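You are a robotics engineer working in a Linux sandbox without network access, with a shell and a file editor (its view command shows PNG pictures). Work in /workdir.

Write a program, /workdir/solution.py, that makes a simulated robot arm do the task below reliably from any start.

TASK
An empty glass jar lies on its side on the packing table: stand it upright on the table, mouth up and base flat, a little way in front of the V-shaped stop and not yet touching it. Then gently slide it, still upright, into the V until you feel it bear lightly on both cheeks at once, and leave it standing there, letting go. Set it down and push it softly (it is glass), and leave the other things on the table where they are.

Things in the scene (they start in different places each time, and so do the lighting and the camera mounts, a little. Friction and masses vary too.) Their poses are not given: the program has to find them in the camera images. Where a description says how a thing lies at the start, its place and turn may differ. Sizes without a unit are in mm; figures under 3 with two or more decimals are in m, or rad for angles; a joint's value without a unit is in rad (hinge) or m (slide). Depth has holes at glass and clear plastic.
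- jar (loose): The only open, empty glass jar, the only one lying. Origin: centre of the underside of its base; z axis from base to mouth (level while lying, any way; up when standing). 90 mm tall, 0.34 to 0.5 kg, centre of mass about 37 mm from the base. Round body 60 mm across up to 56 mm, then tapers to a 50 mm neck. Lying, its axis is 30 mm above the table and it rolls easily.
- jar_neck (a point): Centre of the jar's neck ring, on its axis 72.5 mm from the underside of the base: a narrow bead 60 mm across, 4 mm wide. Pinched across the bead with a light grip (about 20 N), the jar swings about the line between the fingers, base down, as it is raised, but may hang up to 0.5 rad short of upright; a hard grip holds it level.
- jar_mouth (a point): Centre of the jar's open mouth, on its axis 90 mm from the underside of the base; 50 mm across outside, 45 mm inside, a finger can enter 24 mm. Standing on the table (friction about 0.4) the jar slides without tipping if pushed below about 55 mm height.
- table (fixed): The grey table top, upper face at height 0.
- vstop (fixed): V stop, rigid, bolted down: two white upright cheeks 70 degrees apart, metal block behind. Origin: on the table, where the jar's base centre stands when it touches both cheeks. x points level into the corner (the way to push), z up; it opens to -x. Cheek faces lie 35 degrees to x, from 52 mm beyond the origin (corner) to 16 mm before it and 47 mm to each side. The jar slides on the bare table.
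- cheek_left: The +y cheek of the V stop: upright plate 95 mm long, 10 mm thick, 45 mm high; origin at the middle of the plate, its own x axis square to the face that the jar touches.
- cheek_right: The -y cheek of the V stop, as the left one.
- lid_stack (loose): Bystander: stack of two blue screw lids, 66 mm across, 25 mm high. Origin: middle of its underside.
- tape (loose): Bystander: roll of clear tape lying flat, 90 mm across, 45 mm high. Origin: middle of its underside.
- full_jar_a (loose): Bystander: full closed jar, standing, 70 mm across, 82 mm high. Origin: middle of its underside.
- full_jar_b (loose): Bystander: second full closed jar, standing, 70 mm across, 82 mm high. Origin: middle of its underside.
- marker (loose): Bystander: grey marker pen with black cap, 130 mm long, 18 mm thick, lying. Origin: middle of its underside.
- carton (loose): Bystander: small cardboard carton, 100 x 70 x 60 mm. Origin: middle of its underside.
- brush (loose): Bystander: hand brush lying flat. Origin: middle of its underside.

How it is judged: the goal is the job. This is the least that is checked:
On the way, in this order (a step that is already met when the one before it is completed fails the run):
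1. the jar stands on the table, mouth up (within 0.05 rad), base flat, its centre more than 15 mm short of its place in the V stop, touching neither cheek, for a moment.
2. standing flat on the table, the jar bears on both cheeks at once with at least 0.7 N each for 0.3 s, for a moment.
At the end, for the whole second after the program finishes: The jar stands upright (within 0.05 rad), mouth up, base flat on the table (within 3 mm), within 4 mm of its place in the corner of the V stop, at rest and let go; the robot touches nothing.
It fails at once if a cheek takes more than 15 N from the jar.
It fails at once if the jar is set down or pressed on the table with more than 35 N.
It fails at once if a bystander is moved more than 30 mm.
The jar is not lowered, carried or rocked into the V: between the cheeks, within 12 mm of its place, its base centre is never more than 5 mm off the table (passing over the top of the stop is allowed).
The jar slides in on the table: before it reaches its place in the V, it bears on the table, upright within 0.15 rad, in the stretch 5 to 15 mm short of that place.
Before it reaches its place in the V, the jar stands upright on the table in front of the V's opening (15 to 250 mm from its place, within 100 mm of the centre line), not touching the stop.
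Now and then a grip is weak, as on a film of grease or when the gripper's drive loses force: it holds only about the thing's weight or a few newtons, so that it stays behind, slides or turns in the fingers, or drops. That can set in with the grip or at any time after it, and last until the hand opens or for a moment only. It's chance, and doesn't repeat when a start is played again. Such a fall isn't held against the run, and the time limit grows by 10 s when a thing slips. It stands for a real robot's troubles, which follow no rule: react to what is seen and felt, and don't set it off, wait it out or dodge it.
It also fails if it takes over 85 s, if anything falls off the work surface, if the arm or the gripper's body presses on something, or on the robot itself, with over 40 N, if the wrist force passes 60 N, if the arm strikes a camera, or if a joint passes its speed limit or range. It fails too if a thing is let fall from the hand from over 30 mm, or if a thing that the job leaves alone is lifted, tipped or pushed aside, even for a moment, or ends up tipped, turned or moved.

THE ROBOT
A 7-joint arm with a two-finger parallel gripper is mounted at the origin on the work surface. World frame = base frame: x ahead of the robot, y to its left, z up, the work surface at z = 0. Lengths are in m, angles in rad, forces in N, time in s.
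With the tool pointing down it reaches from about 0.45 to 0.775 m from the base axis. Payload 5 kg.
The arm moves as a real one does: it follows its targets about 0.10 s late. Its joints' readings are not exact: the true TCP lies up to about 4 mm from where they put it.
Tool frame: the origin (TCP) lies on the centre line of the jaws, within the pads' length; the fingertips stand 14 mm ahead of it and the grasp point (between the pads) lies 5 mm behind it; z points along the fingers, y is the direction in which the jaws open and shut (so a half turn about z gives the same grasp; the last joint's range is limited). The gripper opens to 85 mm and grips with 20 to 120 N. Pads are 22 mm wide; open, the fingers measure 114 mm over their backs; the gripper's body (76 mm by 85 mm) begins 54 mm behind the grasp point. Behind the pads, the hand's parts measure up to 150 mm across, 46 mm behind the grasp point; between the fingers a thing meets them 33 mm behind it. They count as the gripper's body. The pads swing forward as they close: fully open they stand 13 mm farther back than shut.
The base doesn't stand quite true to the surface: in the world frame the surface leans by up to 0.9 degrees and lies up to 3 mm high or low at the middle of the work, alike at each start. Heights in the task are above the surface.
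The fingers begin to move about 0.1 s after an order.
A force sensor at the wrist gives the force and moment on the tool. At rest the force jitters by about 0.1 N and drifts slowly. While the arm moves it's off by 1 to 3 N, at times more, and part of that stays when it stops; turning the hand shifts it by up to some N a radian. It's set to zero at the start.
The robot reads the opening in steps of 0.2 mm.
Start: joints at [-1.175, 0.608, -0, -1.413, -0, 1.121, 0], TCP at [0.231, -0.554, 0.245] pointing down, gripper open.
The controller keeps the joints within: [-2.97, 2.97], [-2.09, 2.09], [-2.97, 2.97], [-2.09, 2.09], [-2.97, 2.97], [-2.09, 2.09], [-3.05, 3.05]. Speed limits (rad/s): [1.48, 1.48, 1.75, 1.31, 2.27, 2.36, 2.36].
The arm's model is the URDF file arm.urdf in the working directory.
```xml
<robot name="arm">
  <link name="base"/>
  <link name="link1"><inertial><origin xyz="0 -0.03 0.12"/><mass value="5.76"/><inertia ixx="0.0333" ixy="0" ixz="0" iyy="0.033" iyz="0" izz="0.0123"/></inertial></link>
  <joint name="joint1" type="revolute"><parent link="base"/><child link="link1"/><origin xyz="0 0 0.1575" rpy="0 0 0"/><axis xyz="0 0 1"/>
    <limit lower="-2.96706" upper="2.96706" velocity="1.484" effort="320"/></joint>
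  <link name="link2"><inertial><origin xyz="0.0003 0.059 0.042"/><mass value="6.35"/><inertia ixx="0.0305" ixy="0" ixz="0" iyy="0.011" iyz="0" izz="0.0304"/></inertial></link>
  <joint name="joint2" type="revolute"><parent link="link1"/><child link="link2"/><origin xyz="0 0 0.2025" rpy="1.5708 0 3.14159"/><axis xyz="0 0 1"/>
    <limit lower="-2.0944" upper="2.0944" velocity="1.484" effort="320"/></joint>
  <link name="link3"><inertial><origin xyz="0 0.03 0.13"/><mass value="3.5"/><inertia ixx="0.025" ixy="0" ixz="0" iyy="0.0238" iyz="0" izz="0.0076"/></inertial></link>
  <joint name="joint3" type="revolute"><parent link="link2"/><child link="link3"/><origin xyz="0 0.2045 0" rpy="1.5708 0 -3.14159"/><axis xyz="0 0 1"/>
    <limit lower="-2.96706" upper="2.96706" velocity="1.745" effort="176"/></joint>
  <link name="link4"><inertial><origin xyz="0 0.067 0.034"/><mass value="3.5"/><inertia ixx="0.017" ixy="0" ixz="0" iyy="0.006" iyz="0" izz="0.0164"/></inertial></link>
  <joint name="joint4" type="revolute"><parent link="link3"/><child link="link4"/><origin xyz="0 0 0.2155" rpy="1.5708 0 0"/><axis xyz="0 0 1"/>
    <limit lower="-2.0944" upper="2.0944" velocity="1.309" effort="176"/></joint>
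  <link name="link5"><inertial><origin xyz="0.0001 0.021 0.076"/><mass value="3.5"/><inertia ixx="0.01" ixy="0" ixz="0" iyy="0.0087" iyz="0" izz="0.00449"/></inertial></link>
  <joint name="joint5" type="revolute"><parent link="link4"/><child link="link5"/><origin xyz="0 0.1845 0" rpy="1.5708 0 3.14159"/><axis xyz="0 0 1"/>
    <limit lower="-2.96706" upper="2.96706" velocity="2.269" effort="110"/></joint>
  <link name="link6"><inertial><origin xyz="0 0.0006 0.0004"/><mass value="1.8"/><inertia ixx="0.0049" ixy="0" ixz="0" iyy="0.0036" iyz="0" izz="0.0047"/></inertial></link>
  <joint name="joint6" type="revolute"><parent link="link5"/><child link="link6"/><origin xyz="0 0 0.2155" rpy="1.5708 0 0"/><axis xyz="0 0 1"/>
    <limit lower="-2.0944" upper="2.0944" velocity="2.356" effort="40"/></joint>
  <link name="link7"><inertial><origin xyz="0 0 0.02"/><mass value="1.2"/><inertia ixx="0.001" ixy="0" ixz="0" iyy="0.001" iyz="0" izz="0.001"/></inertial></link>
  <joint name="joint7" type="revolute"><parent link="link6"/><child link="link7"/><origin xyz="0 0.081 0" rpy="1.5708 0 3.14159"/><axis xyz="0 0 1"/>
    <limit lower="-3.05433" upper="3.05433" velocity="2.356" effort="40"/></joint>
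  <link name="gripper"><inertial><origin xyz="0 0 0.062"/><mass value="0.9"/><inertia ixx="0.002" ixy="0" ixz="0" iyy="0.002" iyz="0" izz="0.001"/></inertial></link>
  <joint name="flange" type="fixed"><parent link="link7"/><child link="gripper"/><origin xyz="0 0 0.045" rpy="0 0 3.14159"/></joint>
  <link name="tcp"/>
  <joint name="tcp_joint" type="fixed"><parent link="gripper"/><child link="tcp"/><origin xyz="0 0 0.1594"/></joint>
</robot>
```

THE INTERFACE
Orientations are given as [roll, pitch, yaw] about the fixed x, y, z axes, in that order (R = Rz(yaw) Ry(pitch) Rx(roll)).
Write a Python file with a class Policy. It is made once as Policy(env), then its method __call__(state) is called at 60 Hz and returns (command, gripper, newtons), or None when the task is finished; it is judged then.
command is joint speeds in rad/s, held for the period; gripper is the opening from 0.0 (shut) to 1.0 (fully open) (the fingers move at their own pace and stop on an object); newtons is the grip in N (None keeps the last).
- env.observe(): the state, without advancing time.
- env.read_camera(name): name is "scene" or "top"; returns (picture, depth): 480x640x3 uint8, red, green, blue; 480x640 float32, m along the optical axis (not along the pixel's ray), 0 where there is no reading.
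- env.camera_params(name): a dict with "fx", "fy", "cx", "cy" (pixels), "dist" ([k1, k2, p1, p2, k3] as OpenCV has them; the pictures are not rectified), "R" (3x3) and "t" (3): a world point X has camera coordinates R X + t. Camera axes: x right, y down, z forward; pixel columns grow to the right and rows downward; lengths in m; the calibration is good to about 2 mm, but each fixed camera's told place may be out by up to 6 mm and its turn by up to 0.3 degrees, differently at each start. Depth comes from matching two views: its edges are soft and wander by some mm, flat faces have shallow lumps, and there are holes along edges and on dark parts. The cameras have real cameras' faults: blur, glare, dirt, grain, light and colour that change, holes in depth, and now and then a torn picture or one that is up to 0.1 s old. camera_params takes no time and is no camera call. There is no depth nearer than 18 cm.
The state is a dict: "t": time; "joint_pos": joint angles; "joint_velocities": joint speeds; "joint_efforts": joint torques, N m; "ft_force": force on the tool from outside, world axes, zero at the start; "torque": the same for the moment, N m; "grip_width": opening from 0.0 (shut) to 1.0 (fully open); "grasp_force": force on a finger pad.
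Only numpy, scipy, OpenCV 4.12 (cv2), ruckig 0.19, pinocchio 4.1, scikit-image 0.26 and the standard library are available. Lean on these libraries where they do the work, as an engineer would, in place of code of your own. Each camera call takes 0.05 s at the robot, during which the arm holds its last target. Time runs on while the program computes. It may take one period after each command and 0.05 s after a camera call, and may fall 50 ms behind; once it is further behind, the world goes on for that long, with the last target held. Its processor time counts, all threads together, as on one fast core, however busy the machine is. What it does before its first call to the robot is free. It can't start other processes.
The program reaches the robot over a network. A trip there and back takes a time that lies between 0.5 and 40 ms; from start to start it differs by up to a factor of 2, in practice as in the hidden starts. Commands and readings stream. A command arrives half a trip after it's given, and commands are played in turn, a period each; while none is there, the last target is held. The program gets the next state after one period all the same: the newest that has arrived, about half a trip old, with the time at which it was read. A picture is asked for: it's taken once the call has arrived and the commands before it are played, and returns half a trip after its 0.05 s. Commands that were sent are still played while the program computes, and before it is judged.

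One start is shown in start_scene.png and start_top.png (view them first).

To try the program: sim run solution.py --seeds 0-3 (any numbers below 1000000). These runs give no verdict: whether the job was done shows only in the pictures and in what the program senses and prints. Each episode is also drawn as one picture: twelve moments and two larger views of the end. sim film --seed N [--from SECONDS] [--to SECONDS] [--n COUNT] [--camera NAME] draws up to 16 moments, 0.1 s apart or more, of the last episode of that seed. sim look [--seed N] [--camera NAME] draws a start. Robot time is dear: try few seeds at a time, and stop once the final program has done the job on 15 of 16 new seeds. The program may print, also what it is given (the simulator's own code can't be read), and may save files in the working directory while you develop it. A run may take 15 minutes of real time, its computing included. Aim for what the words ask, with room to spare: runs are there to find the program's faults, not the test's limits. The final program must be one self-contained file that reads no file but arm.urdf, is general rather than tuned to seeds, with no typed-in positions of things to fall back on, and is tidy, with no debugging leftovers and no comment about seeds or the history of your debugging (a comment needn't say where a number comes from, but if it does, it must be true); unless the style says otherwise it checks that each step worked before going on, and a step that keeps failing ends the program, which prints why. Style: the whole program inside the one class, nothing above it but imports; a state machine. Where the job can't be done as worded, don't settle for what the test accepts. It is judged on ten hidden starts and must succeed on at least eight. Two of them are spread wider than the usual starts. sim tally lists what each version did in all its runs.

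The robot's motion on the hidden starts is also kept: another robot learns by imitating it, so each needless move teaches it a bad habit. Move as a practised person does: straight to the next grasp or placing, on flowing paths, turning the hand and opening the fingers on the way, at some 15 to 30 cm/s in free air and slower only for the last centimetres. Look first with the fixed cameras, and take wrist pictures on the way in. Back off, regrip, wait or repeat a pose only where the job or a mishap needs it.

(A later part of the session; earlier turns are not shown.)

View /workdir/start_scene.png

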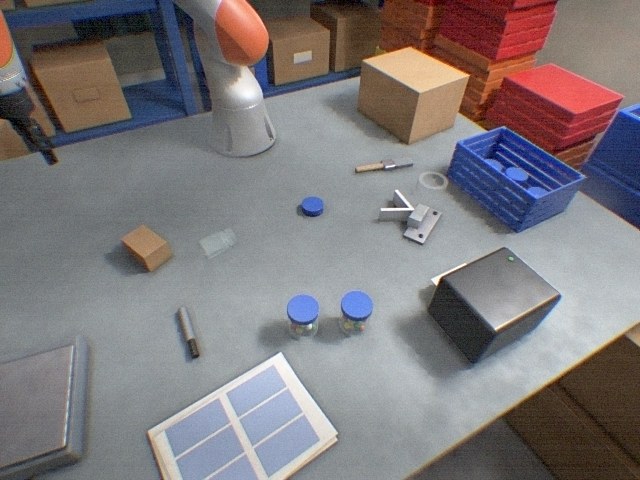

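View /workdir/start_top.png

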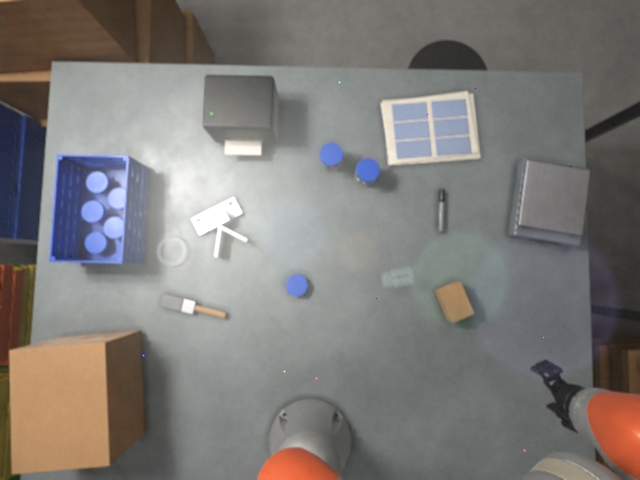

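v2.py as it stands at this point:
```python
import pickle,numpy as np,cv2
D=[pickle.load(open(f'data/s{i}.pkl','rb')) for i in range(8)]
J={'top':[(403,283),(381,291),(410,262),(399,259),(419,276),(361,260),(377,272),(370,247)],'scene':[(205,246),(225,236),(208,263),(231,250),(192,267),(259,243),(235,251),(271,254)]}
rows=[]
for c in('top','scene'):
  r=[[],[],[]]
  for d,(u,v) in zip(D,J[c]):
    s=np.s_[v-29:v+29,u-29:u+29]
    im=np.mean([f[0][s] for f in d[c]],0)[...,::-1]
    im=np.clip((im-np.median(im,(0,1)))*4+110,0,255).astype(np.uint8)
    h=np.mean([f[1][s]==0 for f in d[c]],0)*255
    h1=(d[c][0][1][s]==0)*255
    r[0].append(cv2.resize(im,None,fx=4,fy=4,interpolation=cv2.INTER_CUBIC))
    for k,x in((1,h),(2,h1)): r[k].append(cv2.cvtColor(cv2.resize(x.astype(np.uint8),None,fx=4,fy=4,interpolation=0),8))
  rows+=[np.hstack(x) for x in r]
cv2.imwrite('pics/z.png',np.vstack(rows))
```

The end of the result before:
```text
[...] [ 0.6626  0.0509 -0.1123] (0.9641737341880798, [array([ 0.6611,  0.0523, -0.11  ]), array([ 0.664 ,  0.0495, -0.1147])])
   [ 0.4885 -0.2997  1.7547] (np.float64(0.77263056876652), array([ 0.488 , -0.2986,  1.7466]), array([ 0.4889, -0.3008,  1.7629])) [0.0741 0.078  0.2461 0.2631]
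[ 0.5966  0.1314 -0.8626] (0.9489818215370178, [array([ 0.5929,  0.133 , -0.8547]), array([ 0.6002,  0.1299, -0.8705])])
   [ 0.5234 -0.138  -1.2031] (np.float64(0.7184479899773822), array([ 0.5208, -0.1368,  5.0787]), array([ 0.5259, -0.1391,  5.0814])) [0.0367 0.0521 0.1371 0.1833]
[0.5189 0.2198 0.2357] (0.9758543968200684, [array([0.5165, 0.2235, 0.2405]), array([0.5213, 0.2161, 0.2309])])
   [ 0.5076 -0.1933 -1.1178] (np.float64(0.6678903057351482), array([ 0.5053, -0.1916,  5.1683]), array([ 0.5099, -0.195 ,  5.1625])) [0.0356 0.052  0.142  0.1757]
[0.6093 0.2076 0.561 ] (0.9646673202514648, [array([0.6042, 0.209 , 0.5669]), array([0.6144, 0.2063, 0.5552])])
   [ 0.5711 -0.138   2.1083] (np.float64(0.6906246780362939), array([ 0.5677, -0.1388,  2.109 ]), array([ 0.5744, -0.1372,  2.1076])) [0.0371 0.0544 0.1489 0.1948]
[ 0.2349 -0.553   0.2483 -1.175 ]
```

```bash
cd /workdir; cat > e1_.py <<'E'
import pickle
class Policy(Policy):
    def __call__(self, st):
        if not hasattr(self,'log'): self.log=[];self.pics=[];self.tag=''
        r=super().__call__(st)
        self.log.append(np.r_[st['t'],self.target,self.hand_pose(st['joint_pos']),st['ft_force'],st['torque'],st['grip_width'],st['grasp_force']])
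        if r is None: pickle.dump(dict(log=np.array(self.log),pics=self.pics,cams=self.cameras,jar=self.jar,stop=self.stop),open('/workdir/data/e1_%d.pkl'%int(self.jar[0]*1000),'wb'))
        return r
    def go(self,goal,speed=.25):
        d=goal-self.target
        for s in self.stroke(max(np.linalg.norm(d[:3]),abs(d[3])*.2),speed):
            self.target=self.target+d*s;yield
    def wait(self,t):
        for _ in range(int(t*60)):yield
    def snap(self,tag):
        self.pics.append((tag,self.state['t'],self.hand_pose(self.state['joint_pos']),{c:self.env.read_camera(c) for c in self.CAMERAS}))
    def script(self):
        d=self.read_depths();self.level_cameras(d);h=self.height_map(d['top']);self.stop=stop=self.find_stop(d,h);self.jar=jar=self.find_jar(d)
        self.target=self.hand_pose(self.q)
        near=lambda a,ref:ref+(a-ref+np.pi/2)%np.pi-np.pi/2
        ax=self.heading(jar[2]);p=np.r_[jar[:2],.030]+ax*(.0275+.002)
        yaw=near(jar[2],self.target[3]+.7)
        yield from self.go(np.r_[p+[0,0,.08],yaw]);yield from self.go(np.r_[p,yaw],.15);yield from self.wait(.3);self.snap('pre')
        self.opening=0;yield from self.wait(1.0);self.snap('grip')
        yield from self.go(np.r_[p+[0,0,.09],yaw],.12);yield from self.wait(.5);self.snap('lift')
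        y2=near(stop[2]+np.pi/2,yaw+.7);p2=np.r_[stop[:2],.12]-self.heading(stop[2])*.05
        yield from self.go(np.r_[p2,y2]);yield from self.wait(.3);self.snap('carry')
        yield from self.go(np.r_[p2[:2],.09,y2],.1);yield from self.wait(.3);f0=self.state['ft_force'].copy()
        while self.state['ft_force'][2]-f0[2]<3 and self.target[2]>.06:
            self.target=self.target-[0,0,.01/60,0];yield
        yield from self.wait(.6);self.snap('touch')
        self.opening=1;yield from self.wait(1.0);self.snap('open')
E
cat base.py e1_.py > e1.py; sim run e1.py --seeds 0-2; ls pics data
```

```text
seed 0: ran (15.1 s, 0.14 s of it while the program computed)
  peaks (forces smoothed over 0.04 s; joint_speed as a share of its limit): {'wrist_N': 11.4, 'joint_speed': 0.34}
seed 1: ran (14.83 s, 0.12 s of it while the program computed)
  peaks (forces smoothed over 0.04 s; joint_speed as a share of its limit): {'wrist_N': 17.75, 'joint_speed': 0.4}
seed 2: ran (15.07 s, 0.12 s of it while the program computed)
  peaks (forces smoothed over 0.04 s; joint_speed as a share of its limit): {'wrist_N': 11.28, 'joint_speed': 0.34}
seed 0 drawn, picture: /workdir/pics/film_11_0.png
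seed 1 drawn, picture: /workdir/pics/film_11_1.png
seed 2 drawn, picture: /workdir/pics/film_11_2.png
3 run
data:
e1_437.pkl
e1_463.pkl
e1_529.pkl
s0.pkl
s1.pkl
s2.pkl
s3.pkl
s4.pkl
s5.pkl
s6.pkl
s7.pkl

pics:
all_scene.png
all_top.png
film_11_0.png
film_11_1.png
film_11_2.png
h.png
z.png
```

View /workdir/pics/film_11_0.png

```bash
cd /workdir; cat > plot.py <<'E'
import numpy as np,cv2
def plot(t,series,W=900,H=170):
    out=[]
    for name,Y in series:
        Y=np.array(Y).reshape(len(t),-1);im=np.full((H,W,3),255,np.uint8);lo,hi=Y.min(),Y.max();hi+=1e-9
        for k in range(5):
            v=lo+(hi-lo)*k/4;y=int(H-8-(H-16)*k/4);cv2.line(im,(0,y),(W,y),(225,)*3);cv2.putText(im,'%.3g'%v,(0,y+4),0,.4,(0,0,0))
        X=40+(t-t[0])/(t[-1]-t[0])*(W-45)
        for s in range(int(t[0])+1,int(t[-1])+1):
            x=int(np.interp(s,t,X));cv2.line(im,(x,0),(x,H),(225,)*3);cv2.putText(im,str(s),(x,H-2),0,.35,(0,0,0))
        for y,c in zip(Y.T,[(0,0,255),(0,160,0),(255,0,0),(0,0,0)]):
            cv2.polylines(im,[np.c_[X,H-8-(y-lo)/(hi-lo)*(H-16)].astype(np.int32)],False,c)
        cv2.putText(im,name,(60,14),0,.5,(0,0,0));out.append(im)
    return np.vstack(out)
E
cat > a1.py <<'E'
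import pickle;from plot import *
exec(open('base.py').read())
P=[];rows=[]
for n in(463,437,529):
    d=pickle.load(open(f'data/e1_{n}.pkl','rb'));L=d['log']
    P.append(plot(L[:,0],[('F',L[:,9:12]),('T',L[:,12:15]),('w',L[:,15]*85),('g',L[:,16]),('z',L[:,[3,7]])],W=640))
    r=[[],[]]
    for tag,t,pose,ims in d['pics']:
        v,u=map(int,Policy.project(None,d['cams']['scene'],pose[:3]-[0,0,.015]));s=np.s_[v-35:v+35,u-35:u+35];im,z=ims['scene']
        a=im[s][...,::-1].astype(float);a=np.clip((a-np.median(a))*2+140,0,255).astype(np.uint8)
        r[0].append(cv2.resize(a,None,fx=4,fy=4,interpolation=2));r[1].append(cv2.resize(cv2.cvtColor((z[s]==0).astype(np.uint8)*255,8),None,fx=4,fy=4,interpolation=0))
    rows+=[np.hstack(x) for x in r]
    k=np.argmax((L[:,0]>d['pics'][4][1]-1.0));print(np.c_[L[k:k+60:2,0],L[k:k+60:2][:,[3,7]]*1e3,L[k:k+60:2,9:12]].round(2))
cv2.imwrite('pics/z.png',np.vstack(rows));cv2.imwrite('pics/p.png',np.hstack(P))
E
python3 a1.py
```

View /workdir/pics/z.png

View /workdir/pics/p.png

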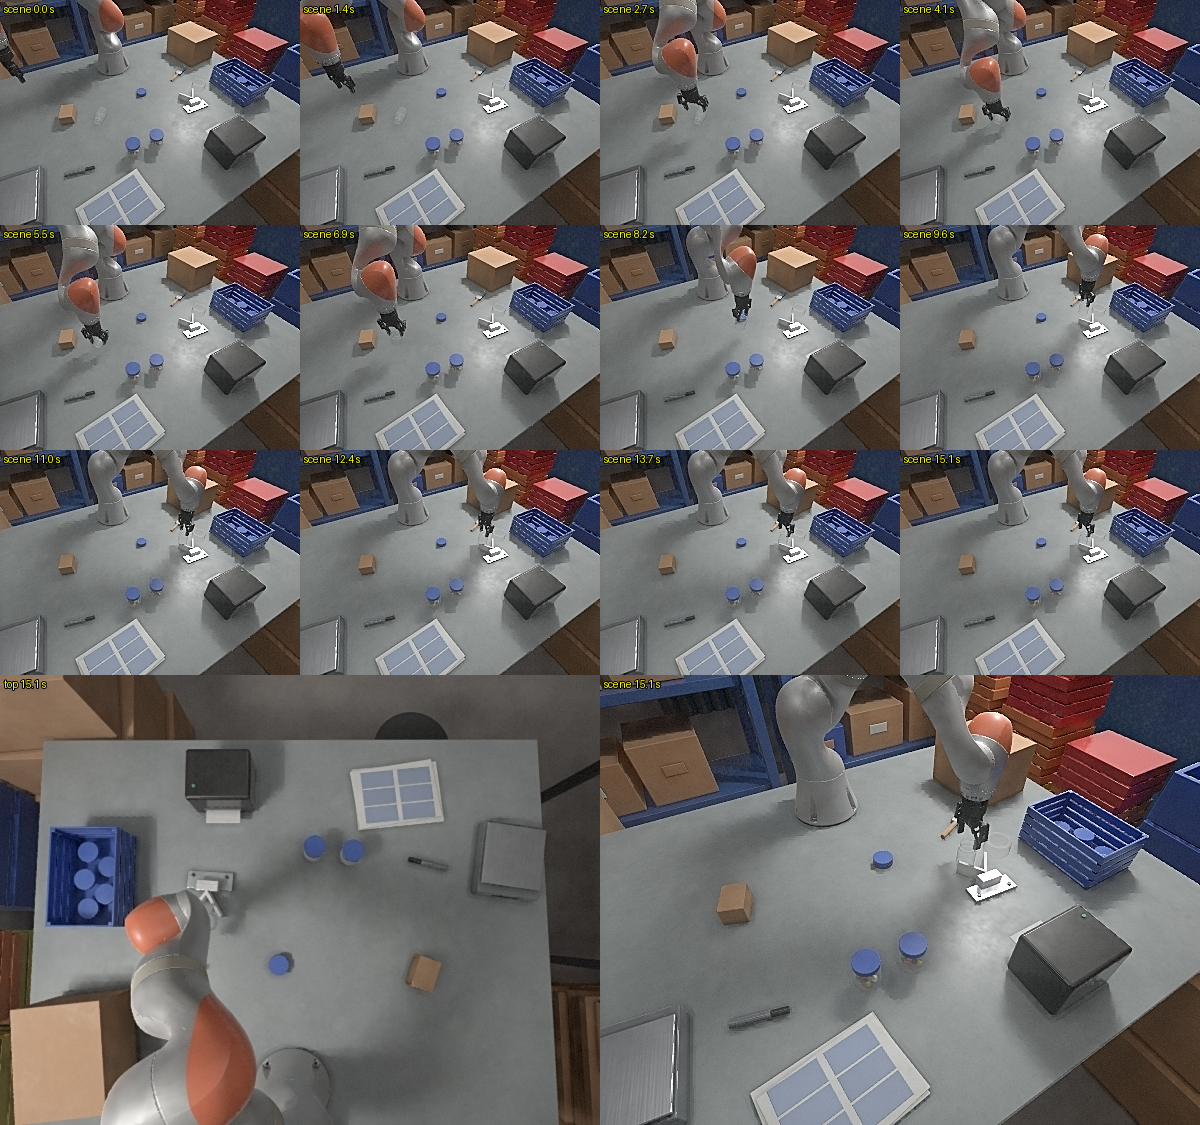

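```text
[[11.58 82.83 83.85 -0.42 -0.84 -4.64]
 [11.61 82.5  83.51 -0.59 -1.01 -4.63]
 [11.64 82.17 83.16 -0.44 -1.08 -4.22]
 [11.68 81.83 82.84 -0.47 -1.12 -4.48]
 [11.71 81.5  82.47 -0.49 -0.96 -4.5 ]
 [11.74 81.17 82.19 -0.19 -1.29 -4.63]
 [11.78 80.83 81.85 -0.37 -1.06 -4.51]
 [11.81 80.5  81.52 -0.47 -0.96 -4.52]
 [11.84 80.17 81.18 -0.47 -1.06 -4.59]
 [11.88 79.83 80.85 -0.56 -1.12 -4.81]
 [11.91 79.5  80.52 -0.1  -0.95 -4.49]
 [11.94 79.17 80.16 -0.11 -0.99 -3.48]
 [11.98 79.17 79.88 -0.51 -1.36  1.54]
 [12.01 79.17 79.67 -1.16 -1.47  6.5 ]
 [12.04 79.17 79.53 -1.68 -1.44  9.56]
 [12.08 79.17 79.49 -1.9  -1.34 10.63]
 [12.11 79.17 79.46 -2.06 -1.5  11.09]
 [12.14 79.17 79.48 -2.14 -1.46 11.15]
 [12.18 79.17 79.47 -2.19 -1.53 11.26]
 [12.21 79.17 79.46 -2.31 -1.48 11.36]
 [12.24 79.17 79.47 -2.21 -1.44 11.22]
 [12.28 79.17 79.47 -2.2  -1.55 11.22]
 [12.31 79.17 79.46 -2.28 -1.47 11.27]
 [12.34 79.17 79.47 -2.18 -1.49 11.19]
 [12.38 79.17 79.48 -2.23 -1.41 11.09]
 [12.41 79.17 79.44 -2.3  -1.44 11.2 ]
 [12.44 79.17 79.47 -2.27 -1.35 11.26]
 [12.48 79.17 79.5  -2.27 -1.44 11.32]
 [12.51 79.17 79.47 -2.21 -1.39 11.21]
 [12.54 79.17 79.46 -2.22 -1.5  11.25]]
[[ 1.131e+01  8.117e+01  8.223e+01 -3.000e-02  2.800e-01 -3.980e+00]
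 [ 1.134e+01  8.083e+01  8.191e+01  3.000e-02  2.600e-01 -4.100e+00]
 [ 1.138e+01  8.050e+01  8.160e+01  2.800e-01  7.000e-02 -3.930e+00]
 [ 1.141e+01  8.017e+01  8.125e+01  3.000e-01  2.000e-02 -4.480e+00]
 [ 1.144e+01  7.983e+01  8.090e+01  6.000e-02 -3.300e-01 -4.250e+00]
 [ 1.148e+01  7.950e+01  8.059e+01  1.600e-01 -1.600e-01 -4.300e+00]
 [ 1.151e+01  7.917e+01  8.026e+01  2.200e-01 -2.800e-01 -4.330e+00]
 [ 1.154e+01  7.883e+01  7.992e+01 -1.400e-01 -2.400e-01 -3.940e+00]
 [ 1.158e+01  7.850e+01  7.958e+01  2.000e-02 -7.000e-02 -4.020e+00]
 [ 1.161e+01  7.817e+01  7.924e+01 -1.700e-01 -2.000e-02 -4.100e+00]
 [ 1.164e+01  7.783e+01  7.891e+01  4.000e-02 -2.300e-01 -4.070e+00]
 [ 1.168e+01  7.750e+01  7.858e+01 -4.000e-02 -3.900e-01 -3.780e+00]
 [ 1.171e+01  7.750e+01  7.829e+01 -1.200e-01 -2.410e+00  3.810e+00]
 [ 1.174e+01  7.750e+01  7.805e+01 -3.000e-01 -4.270e+00  1.053e+01]
 [ 1.178e+01  7.750e+01  7.789e+01 -7.600e-01 -5.120e+00  1.425e+01]
 [ 1.181e+01  7.750e+01  7.781e+01 -1.150e+00 -5.590e+00  1.583e+01]
 [ 1.184e+01  7.750e+01  7.781e+01 -1.320e+00 -5.910e+00  1.660e+01]
 [ 1.188e+01  7.750e+01  7.779e+01 -1.400e+00 -5.880e+00  1.675e+01]
 [ 1.191e+01  7.750e+01  7.780e+01 -1.410e+00 -5.850e+00  1.673e+01]
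 [ 1.194e+01  7.750e+01  7.779e+01 -1.450e+00 -5.900e+00  1.673e+01]
 [ 1.198e+01  7.750e+01  7.778e+01 -1.490e+00 -5.910e+00  1.672e+01]
 [ 1.201e+01  7.750e+01  7.779e+01 -1.430e+00 -5.970e+00  1.679e+01]
 [ 1.204e+01  7.750e+01  7.778e+01 -1.330e+00 -5.940e+00  1.675e+01]
 [ 1.208e+01  7.750e+01  7.781e+01 -1.470e+00 -5.890e+00  1.665e+01]
 [ 1.211e+01  7.750e+01  7.778e+01 -1.510e+00 -5.980e+00  1.671e+01]
 [ 1.214e+01  7.750e+01  7.776e+01 -1.520e+00 -5.900e+00  1.666e+01]
 [ 1.218e+01  7.750e+01  7.778e+01 -1.540e+00 -5.930e+00  1.672e+01]
 [ 1.221e+01  7.750e+01  7.778e+01 -1.500e+00 -5.830e+00  1.671e+01]
 [ 1.224e+01  7.750e+01  7.779e+01 -1.440e+00 -5.950e+00  1.679e+01]
 [ 1.228e+01  7.750e+01  7.779e+01 -1.430e+00 -5.940e+00  1.667e+01]]
[[ 1.155e+01  8.083e+01  8.187e+01 -6.000e-02  5.000e-02 -3.970e+00]
 [ 1.158e+01  8.050e+01  8.151e+01  5.000e-02 -2.000e-02 -4.480e+00]
 [ 1.162e+01  8.017e+01  8.119e+01  0.000e+00  2.100e-01 -4.410e+00]
 [ 1.165e+01  7.983e+01  8.084e+01 -1.600e-01 -3.000e-02 -4.230e+00]
 [ 1.168e+01  7.950e+01  8.051e+01 -2.900e-01 -3.000e-02 -4.340e+00]
 [ 1.172e+01  7.917e+01  8.016e+01  2.000e-02  2.700e-01 -3.990e+00]
 [ 1.175e+01  7.883e+01  7.985e+01  6.000e-02  2.000e-01 -4.040e+00]
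 [ 1.178e+01  7.850e+01  7.951e+01 -8.000e-02  5.000e-02 -3.880e+00]
 [ 1.182e+01  7.817e+01  7.916e+01  5.000e-02 -6.000e-02 -3.870e+00]
 [ 1.185e+01  7.783e+01  7.883e+01  1.100e-01 -2.000e-01 -3.860e+00]
 [ 1.188e+01  7.750e+01  7.851e+01 -2.000e-02 -1.400e-01 -3.980e+00]
 [ 1.192e+01  7.717e+01  7.814e+01 -2.700e-01  4.600e-01 -1.990e+00]
 [ 1.195e+01  7.717e+01  7.791e+01 -7.600e-01  1.140e+00  3.380e+00]
 [ 1.198e+01  7.717e+01  7.771e+01 -1.590e+00  2.010e+00  7.600e+00]
 [ 1.202e+01  7.717e+01  7.763e+01 -2.070e+00  2.380e+00  9.670e+00]
 [ 1.205e+01  7.717e+01  7.754e+01 -2.210e+00  2.420e+00  1.058e+01]
 [ 1.208e+01  7.717e+01  7.757e+01 -2.390e+00  2.540e+00  1.085e+01]
 [ 1.212e+01  7.717e+01  7.754e+01 -2.400e+00  2.500e+00  1.083e+01]
 [ 1.215e+01  7.717e+01  7.756e+01 -2.450e+00  2.560e+00  1.092e+01]
 [ 1.218e+01  7.717e+01  7.754e+01 -2.470e+00  2.490e+00  1.086e+01]
 [ 1.222e+01  7.717e+01  7.755e+01 -2.470e+00  2.470e+00  1.097e+01]
 [ 1.225e+01  7.717e+01  7.750e+01 -2.450e+00  2.480e+00  1.088e+01]
 [ 1.228e+01  7.717e+01  7.754e+01 -2.530e+00  2.460e+00  1.090e+01]
 [ 1.232e+01  7.717e+01  7.753e+01 -2.600e+00  2.460e+00  1.092e+01]
 [ 1.235e+01  7.717e+01  7.752e+01 -2.420e+00  2.430e+00  1.085e+01]
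 [ 1.238e+01  7.717e+01  7.754e+01 -2.530e+00  2.440e+00  1.084e+01]
 [ 1.242e+01  7.717e+01  7.755e+01 -2.480e+00  2.490e+00  1.087e+01]
 [ 1.245e+01  7.717e+01  7.752e+01 -2.500e+00  2.450e+00  1.082e+01]
 [ 1.248e+01  7.717e+01  7.754e+01 -2.490e+00  2.460e+00  1.087e+01]
 [ 1.252e+01  7.717e+01  7.753e+01 -2.520e+00  2.440e+00  1.084e+01]]
```

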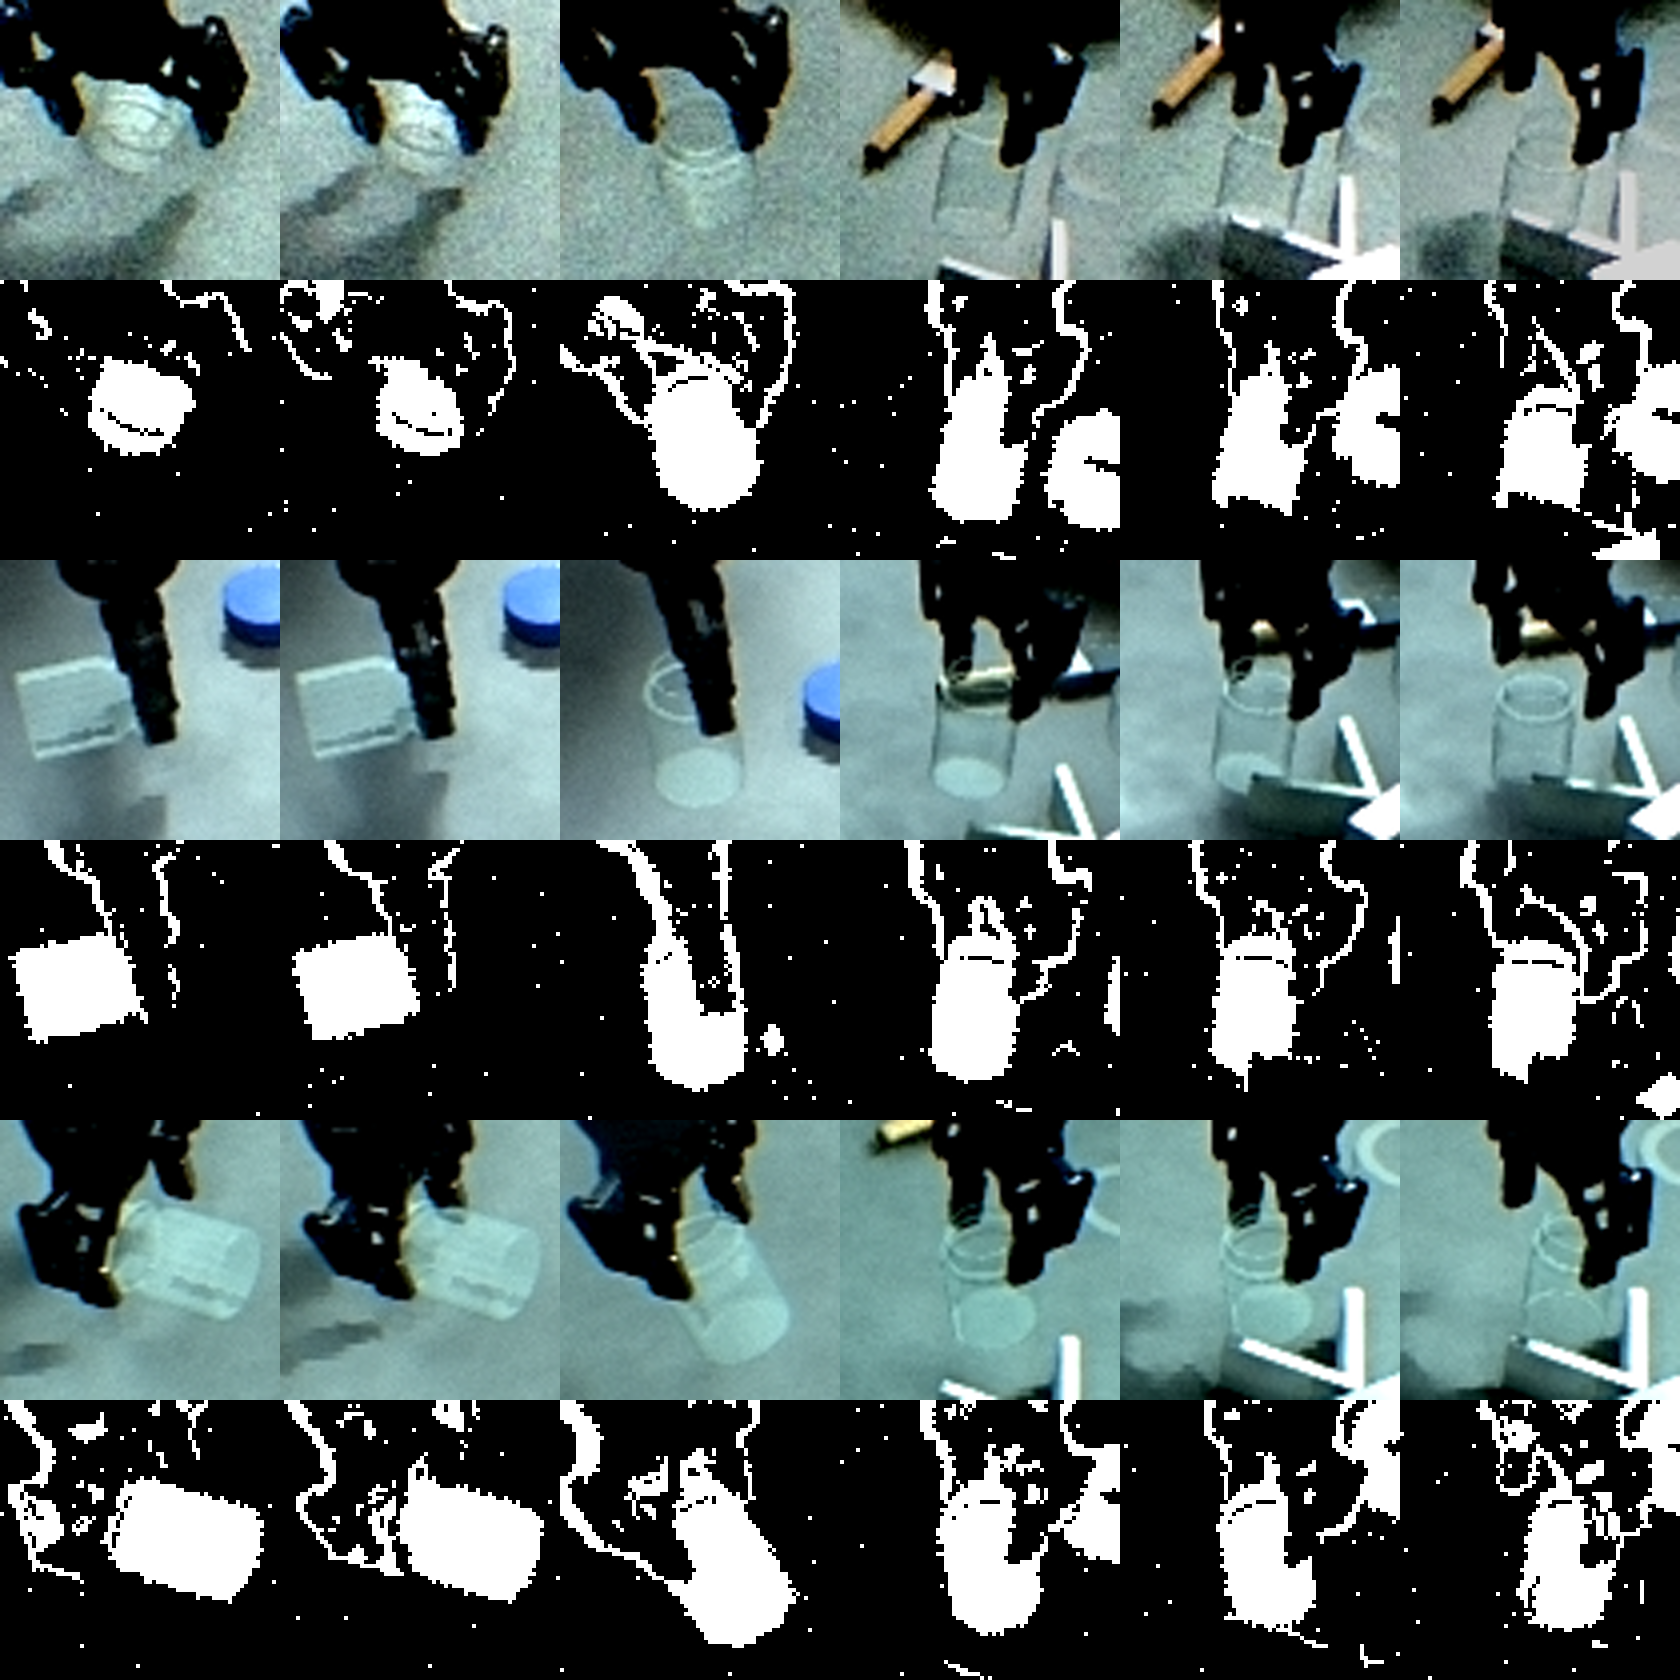

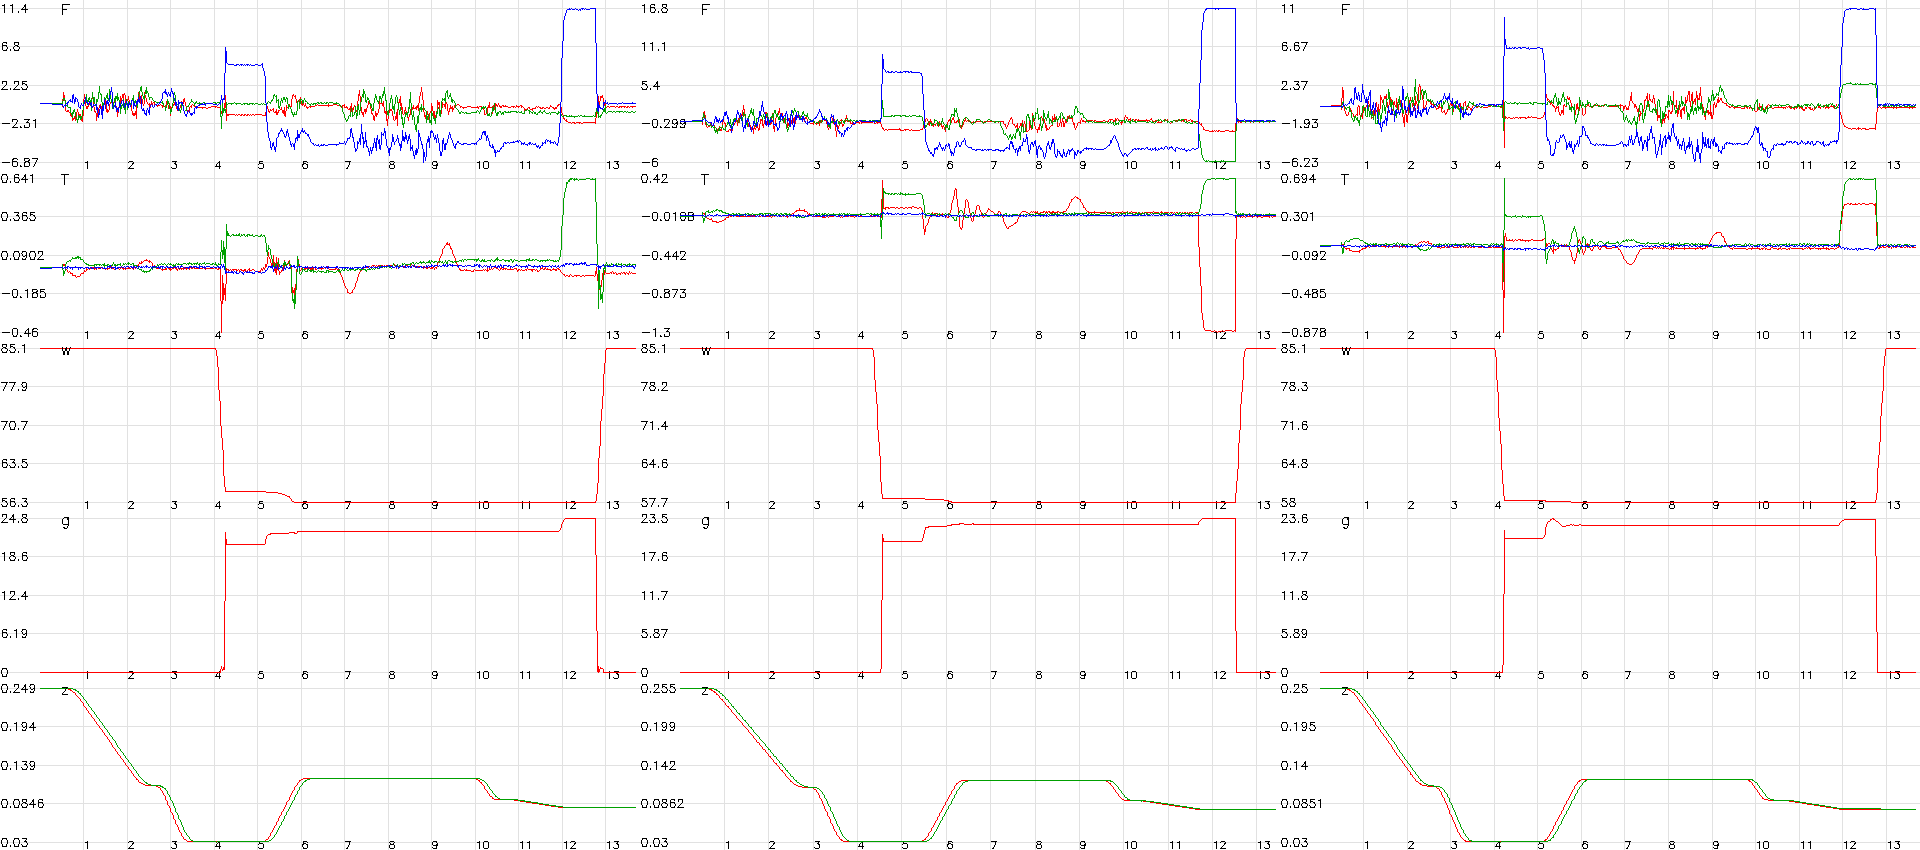

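```bash
cd /workdir; cat > a2.py <<'E'
import pickle;from plot import *
exec(open('base.py').read())
np.set_printoptions(precision=3,suppress=True,linewidth=200)
p=Policy(None)
def fit(cam,z,bead,d,th0):
    v,u=map(int,p.project(cam,bead-[0,0,.02]));m=np.zeros(z.shape,np.uint8);s=np.s_[v-35:v+35,u-35:u+35];m[s]=z[s]==0
    m=cv2.morphologyEx(m,cv2.MORPH_OPEN,np.ones((3,3),np.uint8));m=cv2.morphologyEx(m,cv2.MORPH_CLOSE,np.ones((3,3),np.uint8))
    e=np.vstack(find_contours(m,.5));zz=np.where(z>0,z,9);near=ndimage.minimum_filter(zz,5)[tuple(np.round(e).astype(int).T)]
    dep=((bead-cam['centre'])@cam['R'].T)[2]
    e=e[near>dep+.045] if th0<1 else e[near>dep-.01]
    r=p.rays(cam,*e.T);r/=np.linalg.norm(r,axis=1)[:,None];n=np.cross([0,0,1],d)
    def f(x):
        ax=np.sin(x[3])*d+np.cos(x[3])*np.array([0,0,1]);b=bead+(x[0]*d+x[1]*n+[0,0,x[2]])/1e3
        return np.r_[p.outline_misfit(cam,r,b-ax*.0275,ax),x[:3]/8]
    return min((least_squares(f,[0,0,0,t],x_scale=[1,1,1,.03],loss='cauchy',diff_step=None) for t in(th0-.15,th0,th0+.15)),key=lambda s:s.cost).x,len(e)
for n in(463,437,529):
    D=pickle.load(open(f'data/e1_{n}.pkl','rb'));L=D['log'];y0=D['pics'][0][2][3]
    sg=np.cos(D['jar'][2]-y0)
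    for tag,t,pose,ims in D['pics']:
        d=sg*p.heading(pose[3]);k=np.searchsorted(L[:,0],t);F=L[k-8:k,9:12].mean(0);T=L[k-8:k,12:15].mean(0);nn=np.cross([0,0,1],d)
        print(n,tag,*fit(D['cams']['scene'],ims['scene'][1],pose[:3],d,1.57 if tag in('pre','grip') else .2),'F',np.array([F@d,F@nn,F[2]]),'T',np.array([T@d,T@nn,T[2]]))
E
python3 a2.py
```

```text
463 pre [-1.807 -2.901  0.133  1.537] 61 F [-0.381 -0.177 -0.049] T [-0.023  0.019  0.002]
463 grip [0.966 4.347 2.136 1.582] 44 F [-1.035 -0.774  4.595] T [-0.153  0.173 -0.037]
463 lift [-12.63  -13.107  -7.917   0.04 ] 87 F [-0.19  -0.024 -4.89 ] T [ 0.015 -0.024  0.003]
463 carry [ -9.922 -16.546   8.19    0.044] 186 F [-1.042  0.342 -4.71 ] T [0.049 0.022 0.01 ]
463 touch [-21.921 -33.475  29.954   0.092] 115 F [-1.597  2.113 11.237] T [0.624 0.11  0.029]
463 open [-13.796 -24.495   2.402   0.019] 137 F [-0.967  0.261  0.063] T [0.017 0.041 0.008]
437 pre [-5.126 -1.326 -0.159  1.58 ] 86 F [0.056 0.214 0.047] T [ 0.012  0.011 -0.004]
437 grip [-4.363 -0.175 -0.32   1.562] 84 F [0.485 1.378 7.321] T [ 0.252 -0.032  0.017]
437 lift [ -5.354 -31.433  25.191   0.096] 140 F [-0.055  0.039 -4.223] T [ 0.011 -0.011 -0.002]
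437 carry [-12.839  -7.884   5.452   0.096] 136 F [-0.108 -0.083 -4.074] T [ 0.011 -0.04   0.001]
437 touch [-5.025  0.246 -2.628  0.058] 45 F [-5.543  2.467 16.743] T [0.634 1.206 0.01 ]
437 open [-26.054 -13.939   9.448  -0.02 ] 85 F [0.011 0.017 0.09 ] T [ 0.012  0.011 -0.001]
529 pre [ 0.886 -0.774  1.798  1.539] 131 F [ 0.068 -0.043  0.226] T [ 0.    -0.018 -0.003]
529 grip [ 1.687 -2.055 -0.501  1.556] 120 F [ 0.739 -1.072  6.456] T [-0.238 -0.188 -0.03 ]
529 lift [-3.877  4.444  6.34   0.237] 140 F [-0.094 -0.016 -4.344] T [-0.007 -0.03   0.002]
529 carry [17.886 21.428 26.28   0.215] 157 F [-0.029 -0.133 -4.211] T [-0.013 -0.025  0.001]
529 touch [ 5.433  7.176 10.882  0.21 ] 109 F [-2.328 -2.61  10.854] T [-0.702  0.4   -0.032]
529 open [115.182 185.798 243.335  -0.249] 117 F [ 0.014 -0.165  0.139] T [-0.005 -0.014 -0.002]
```

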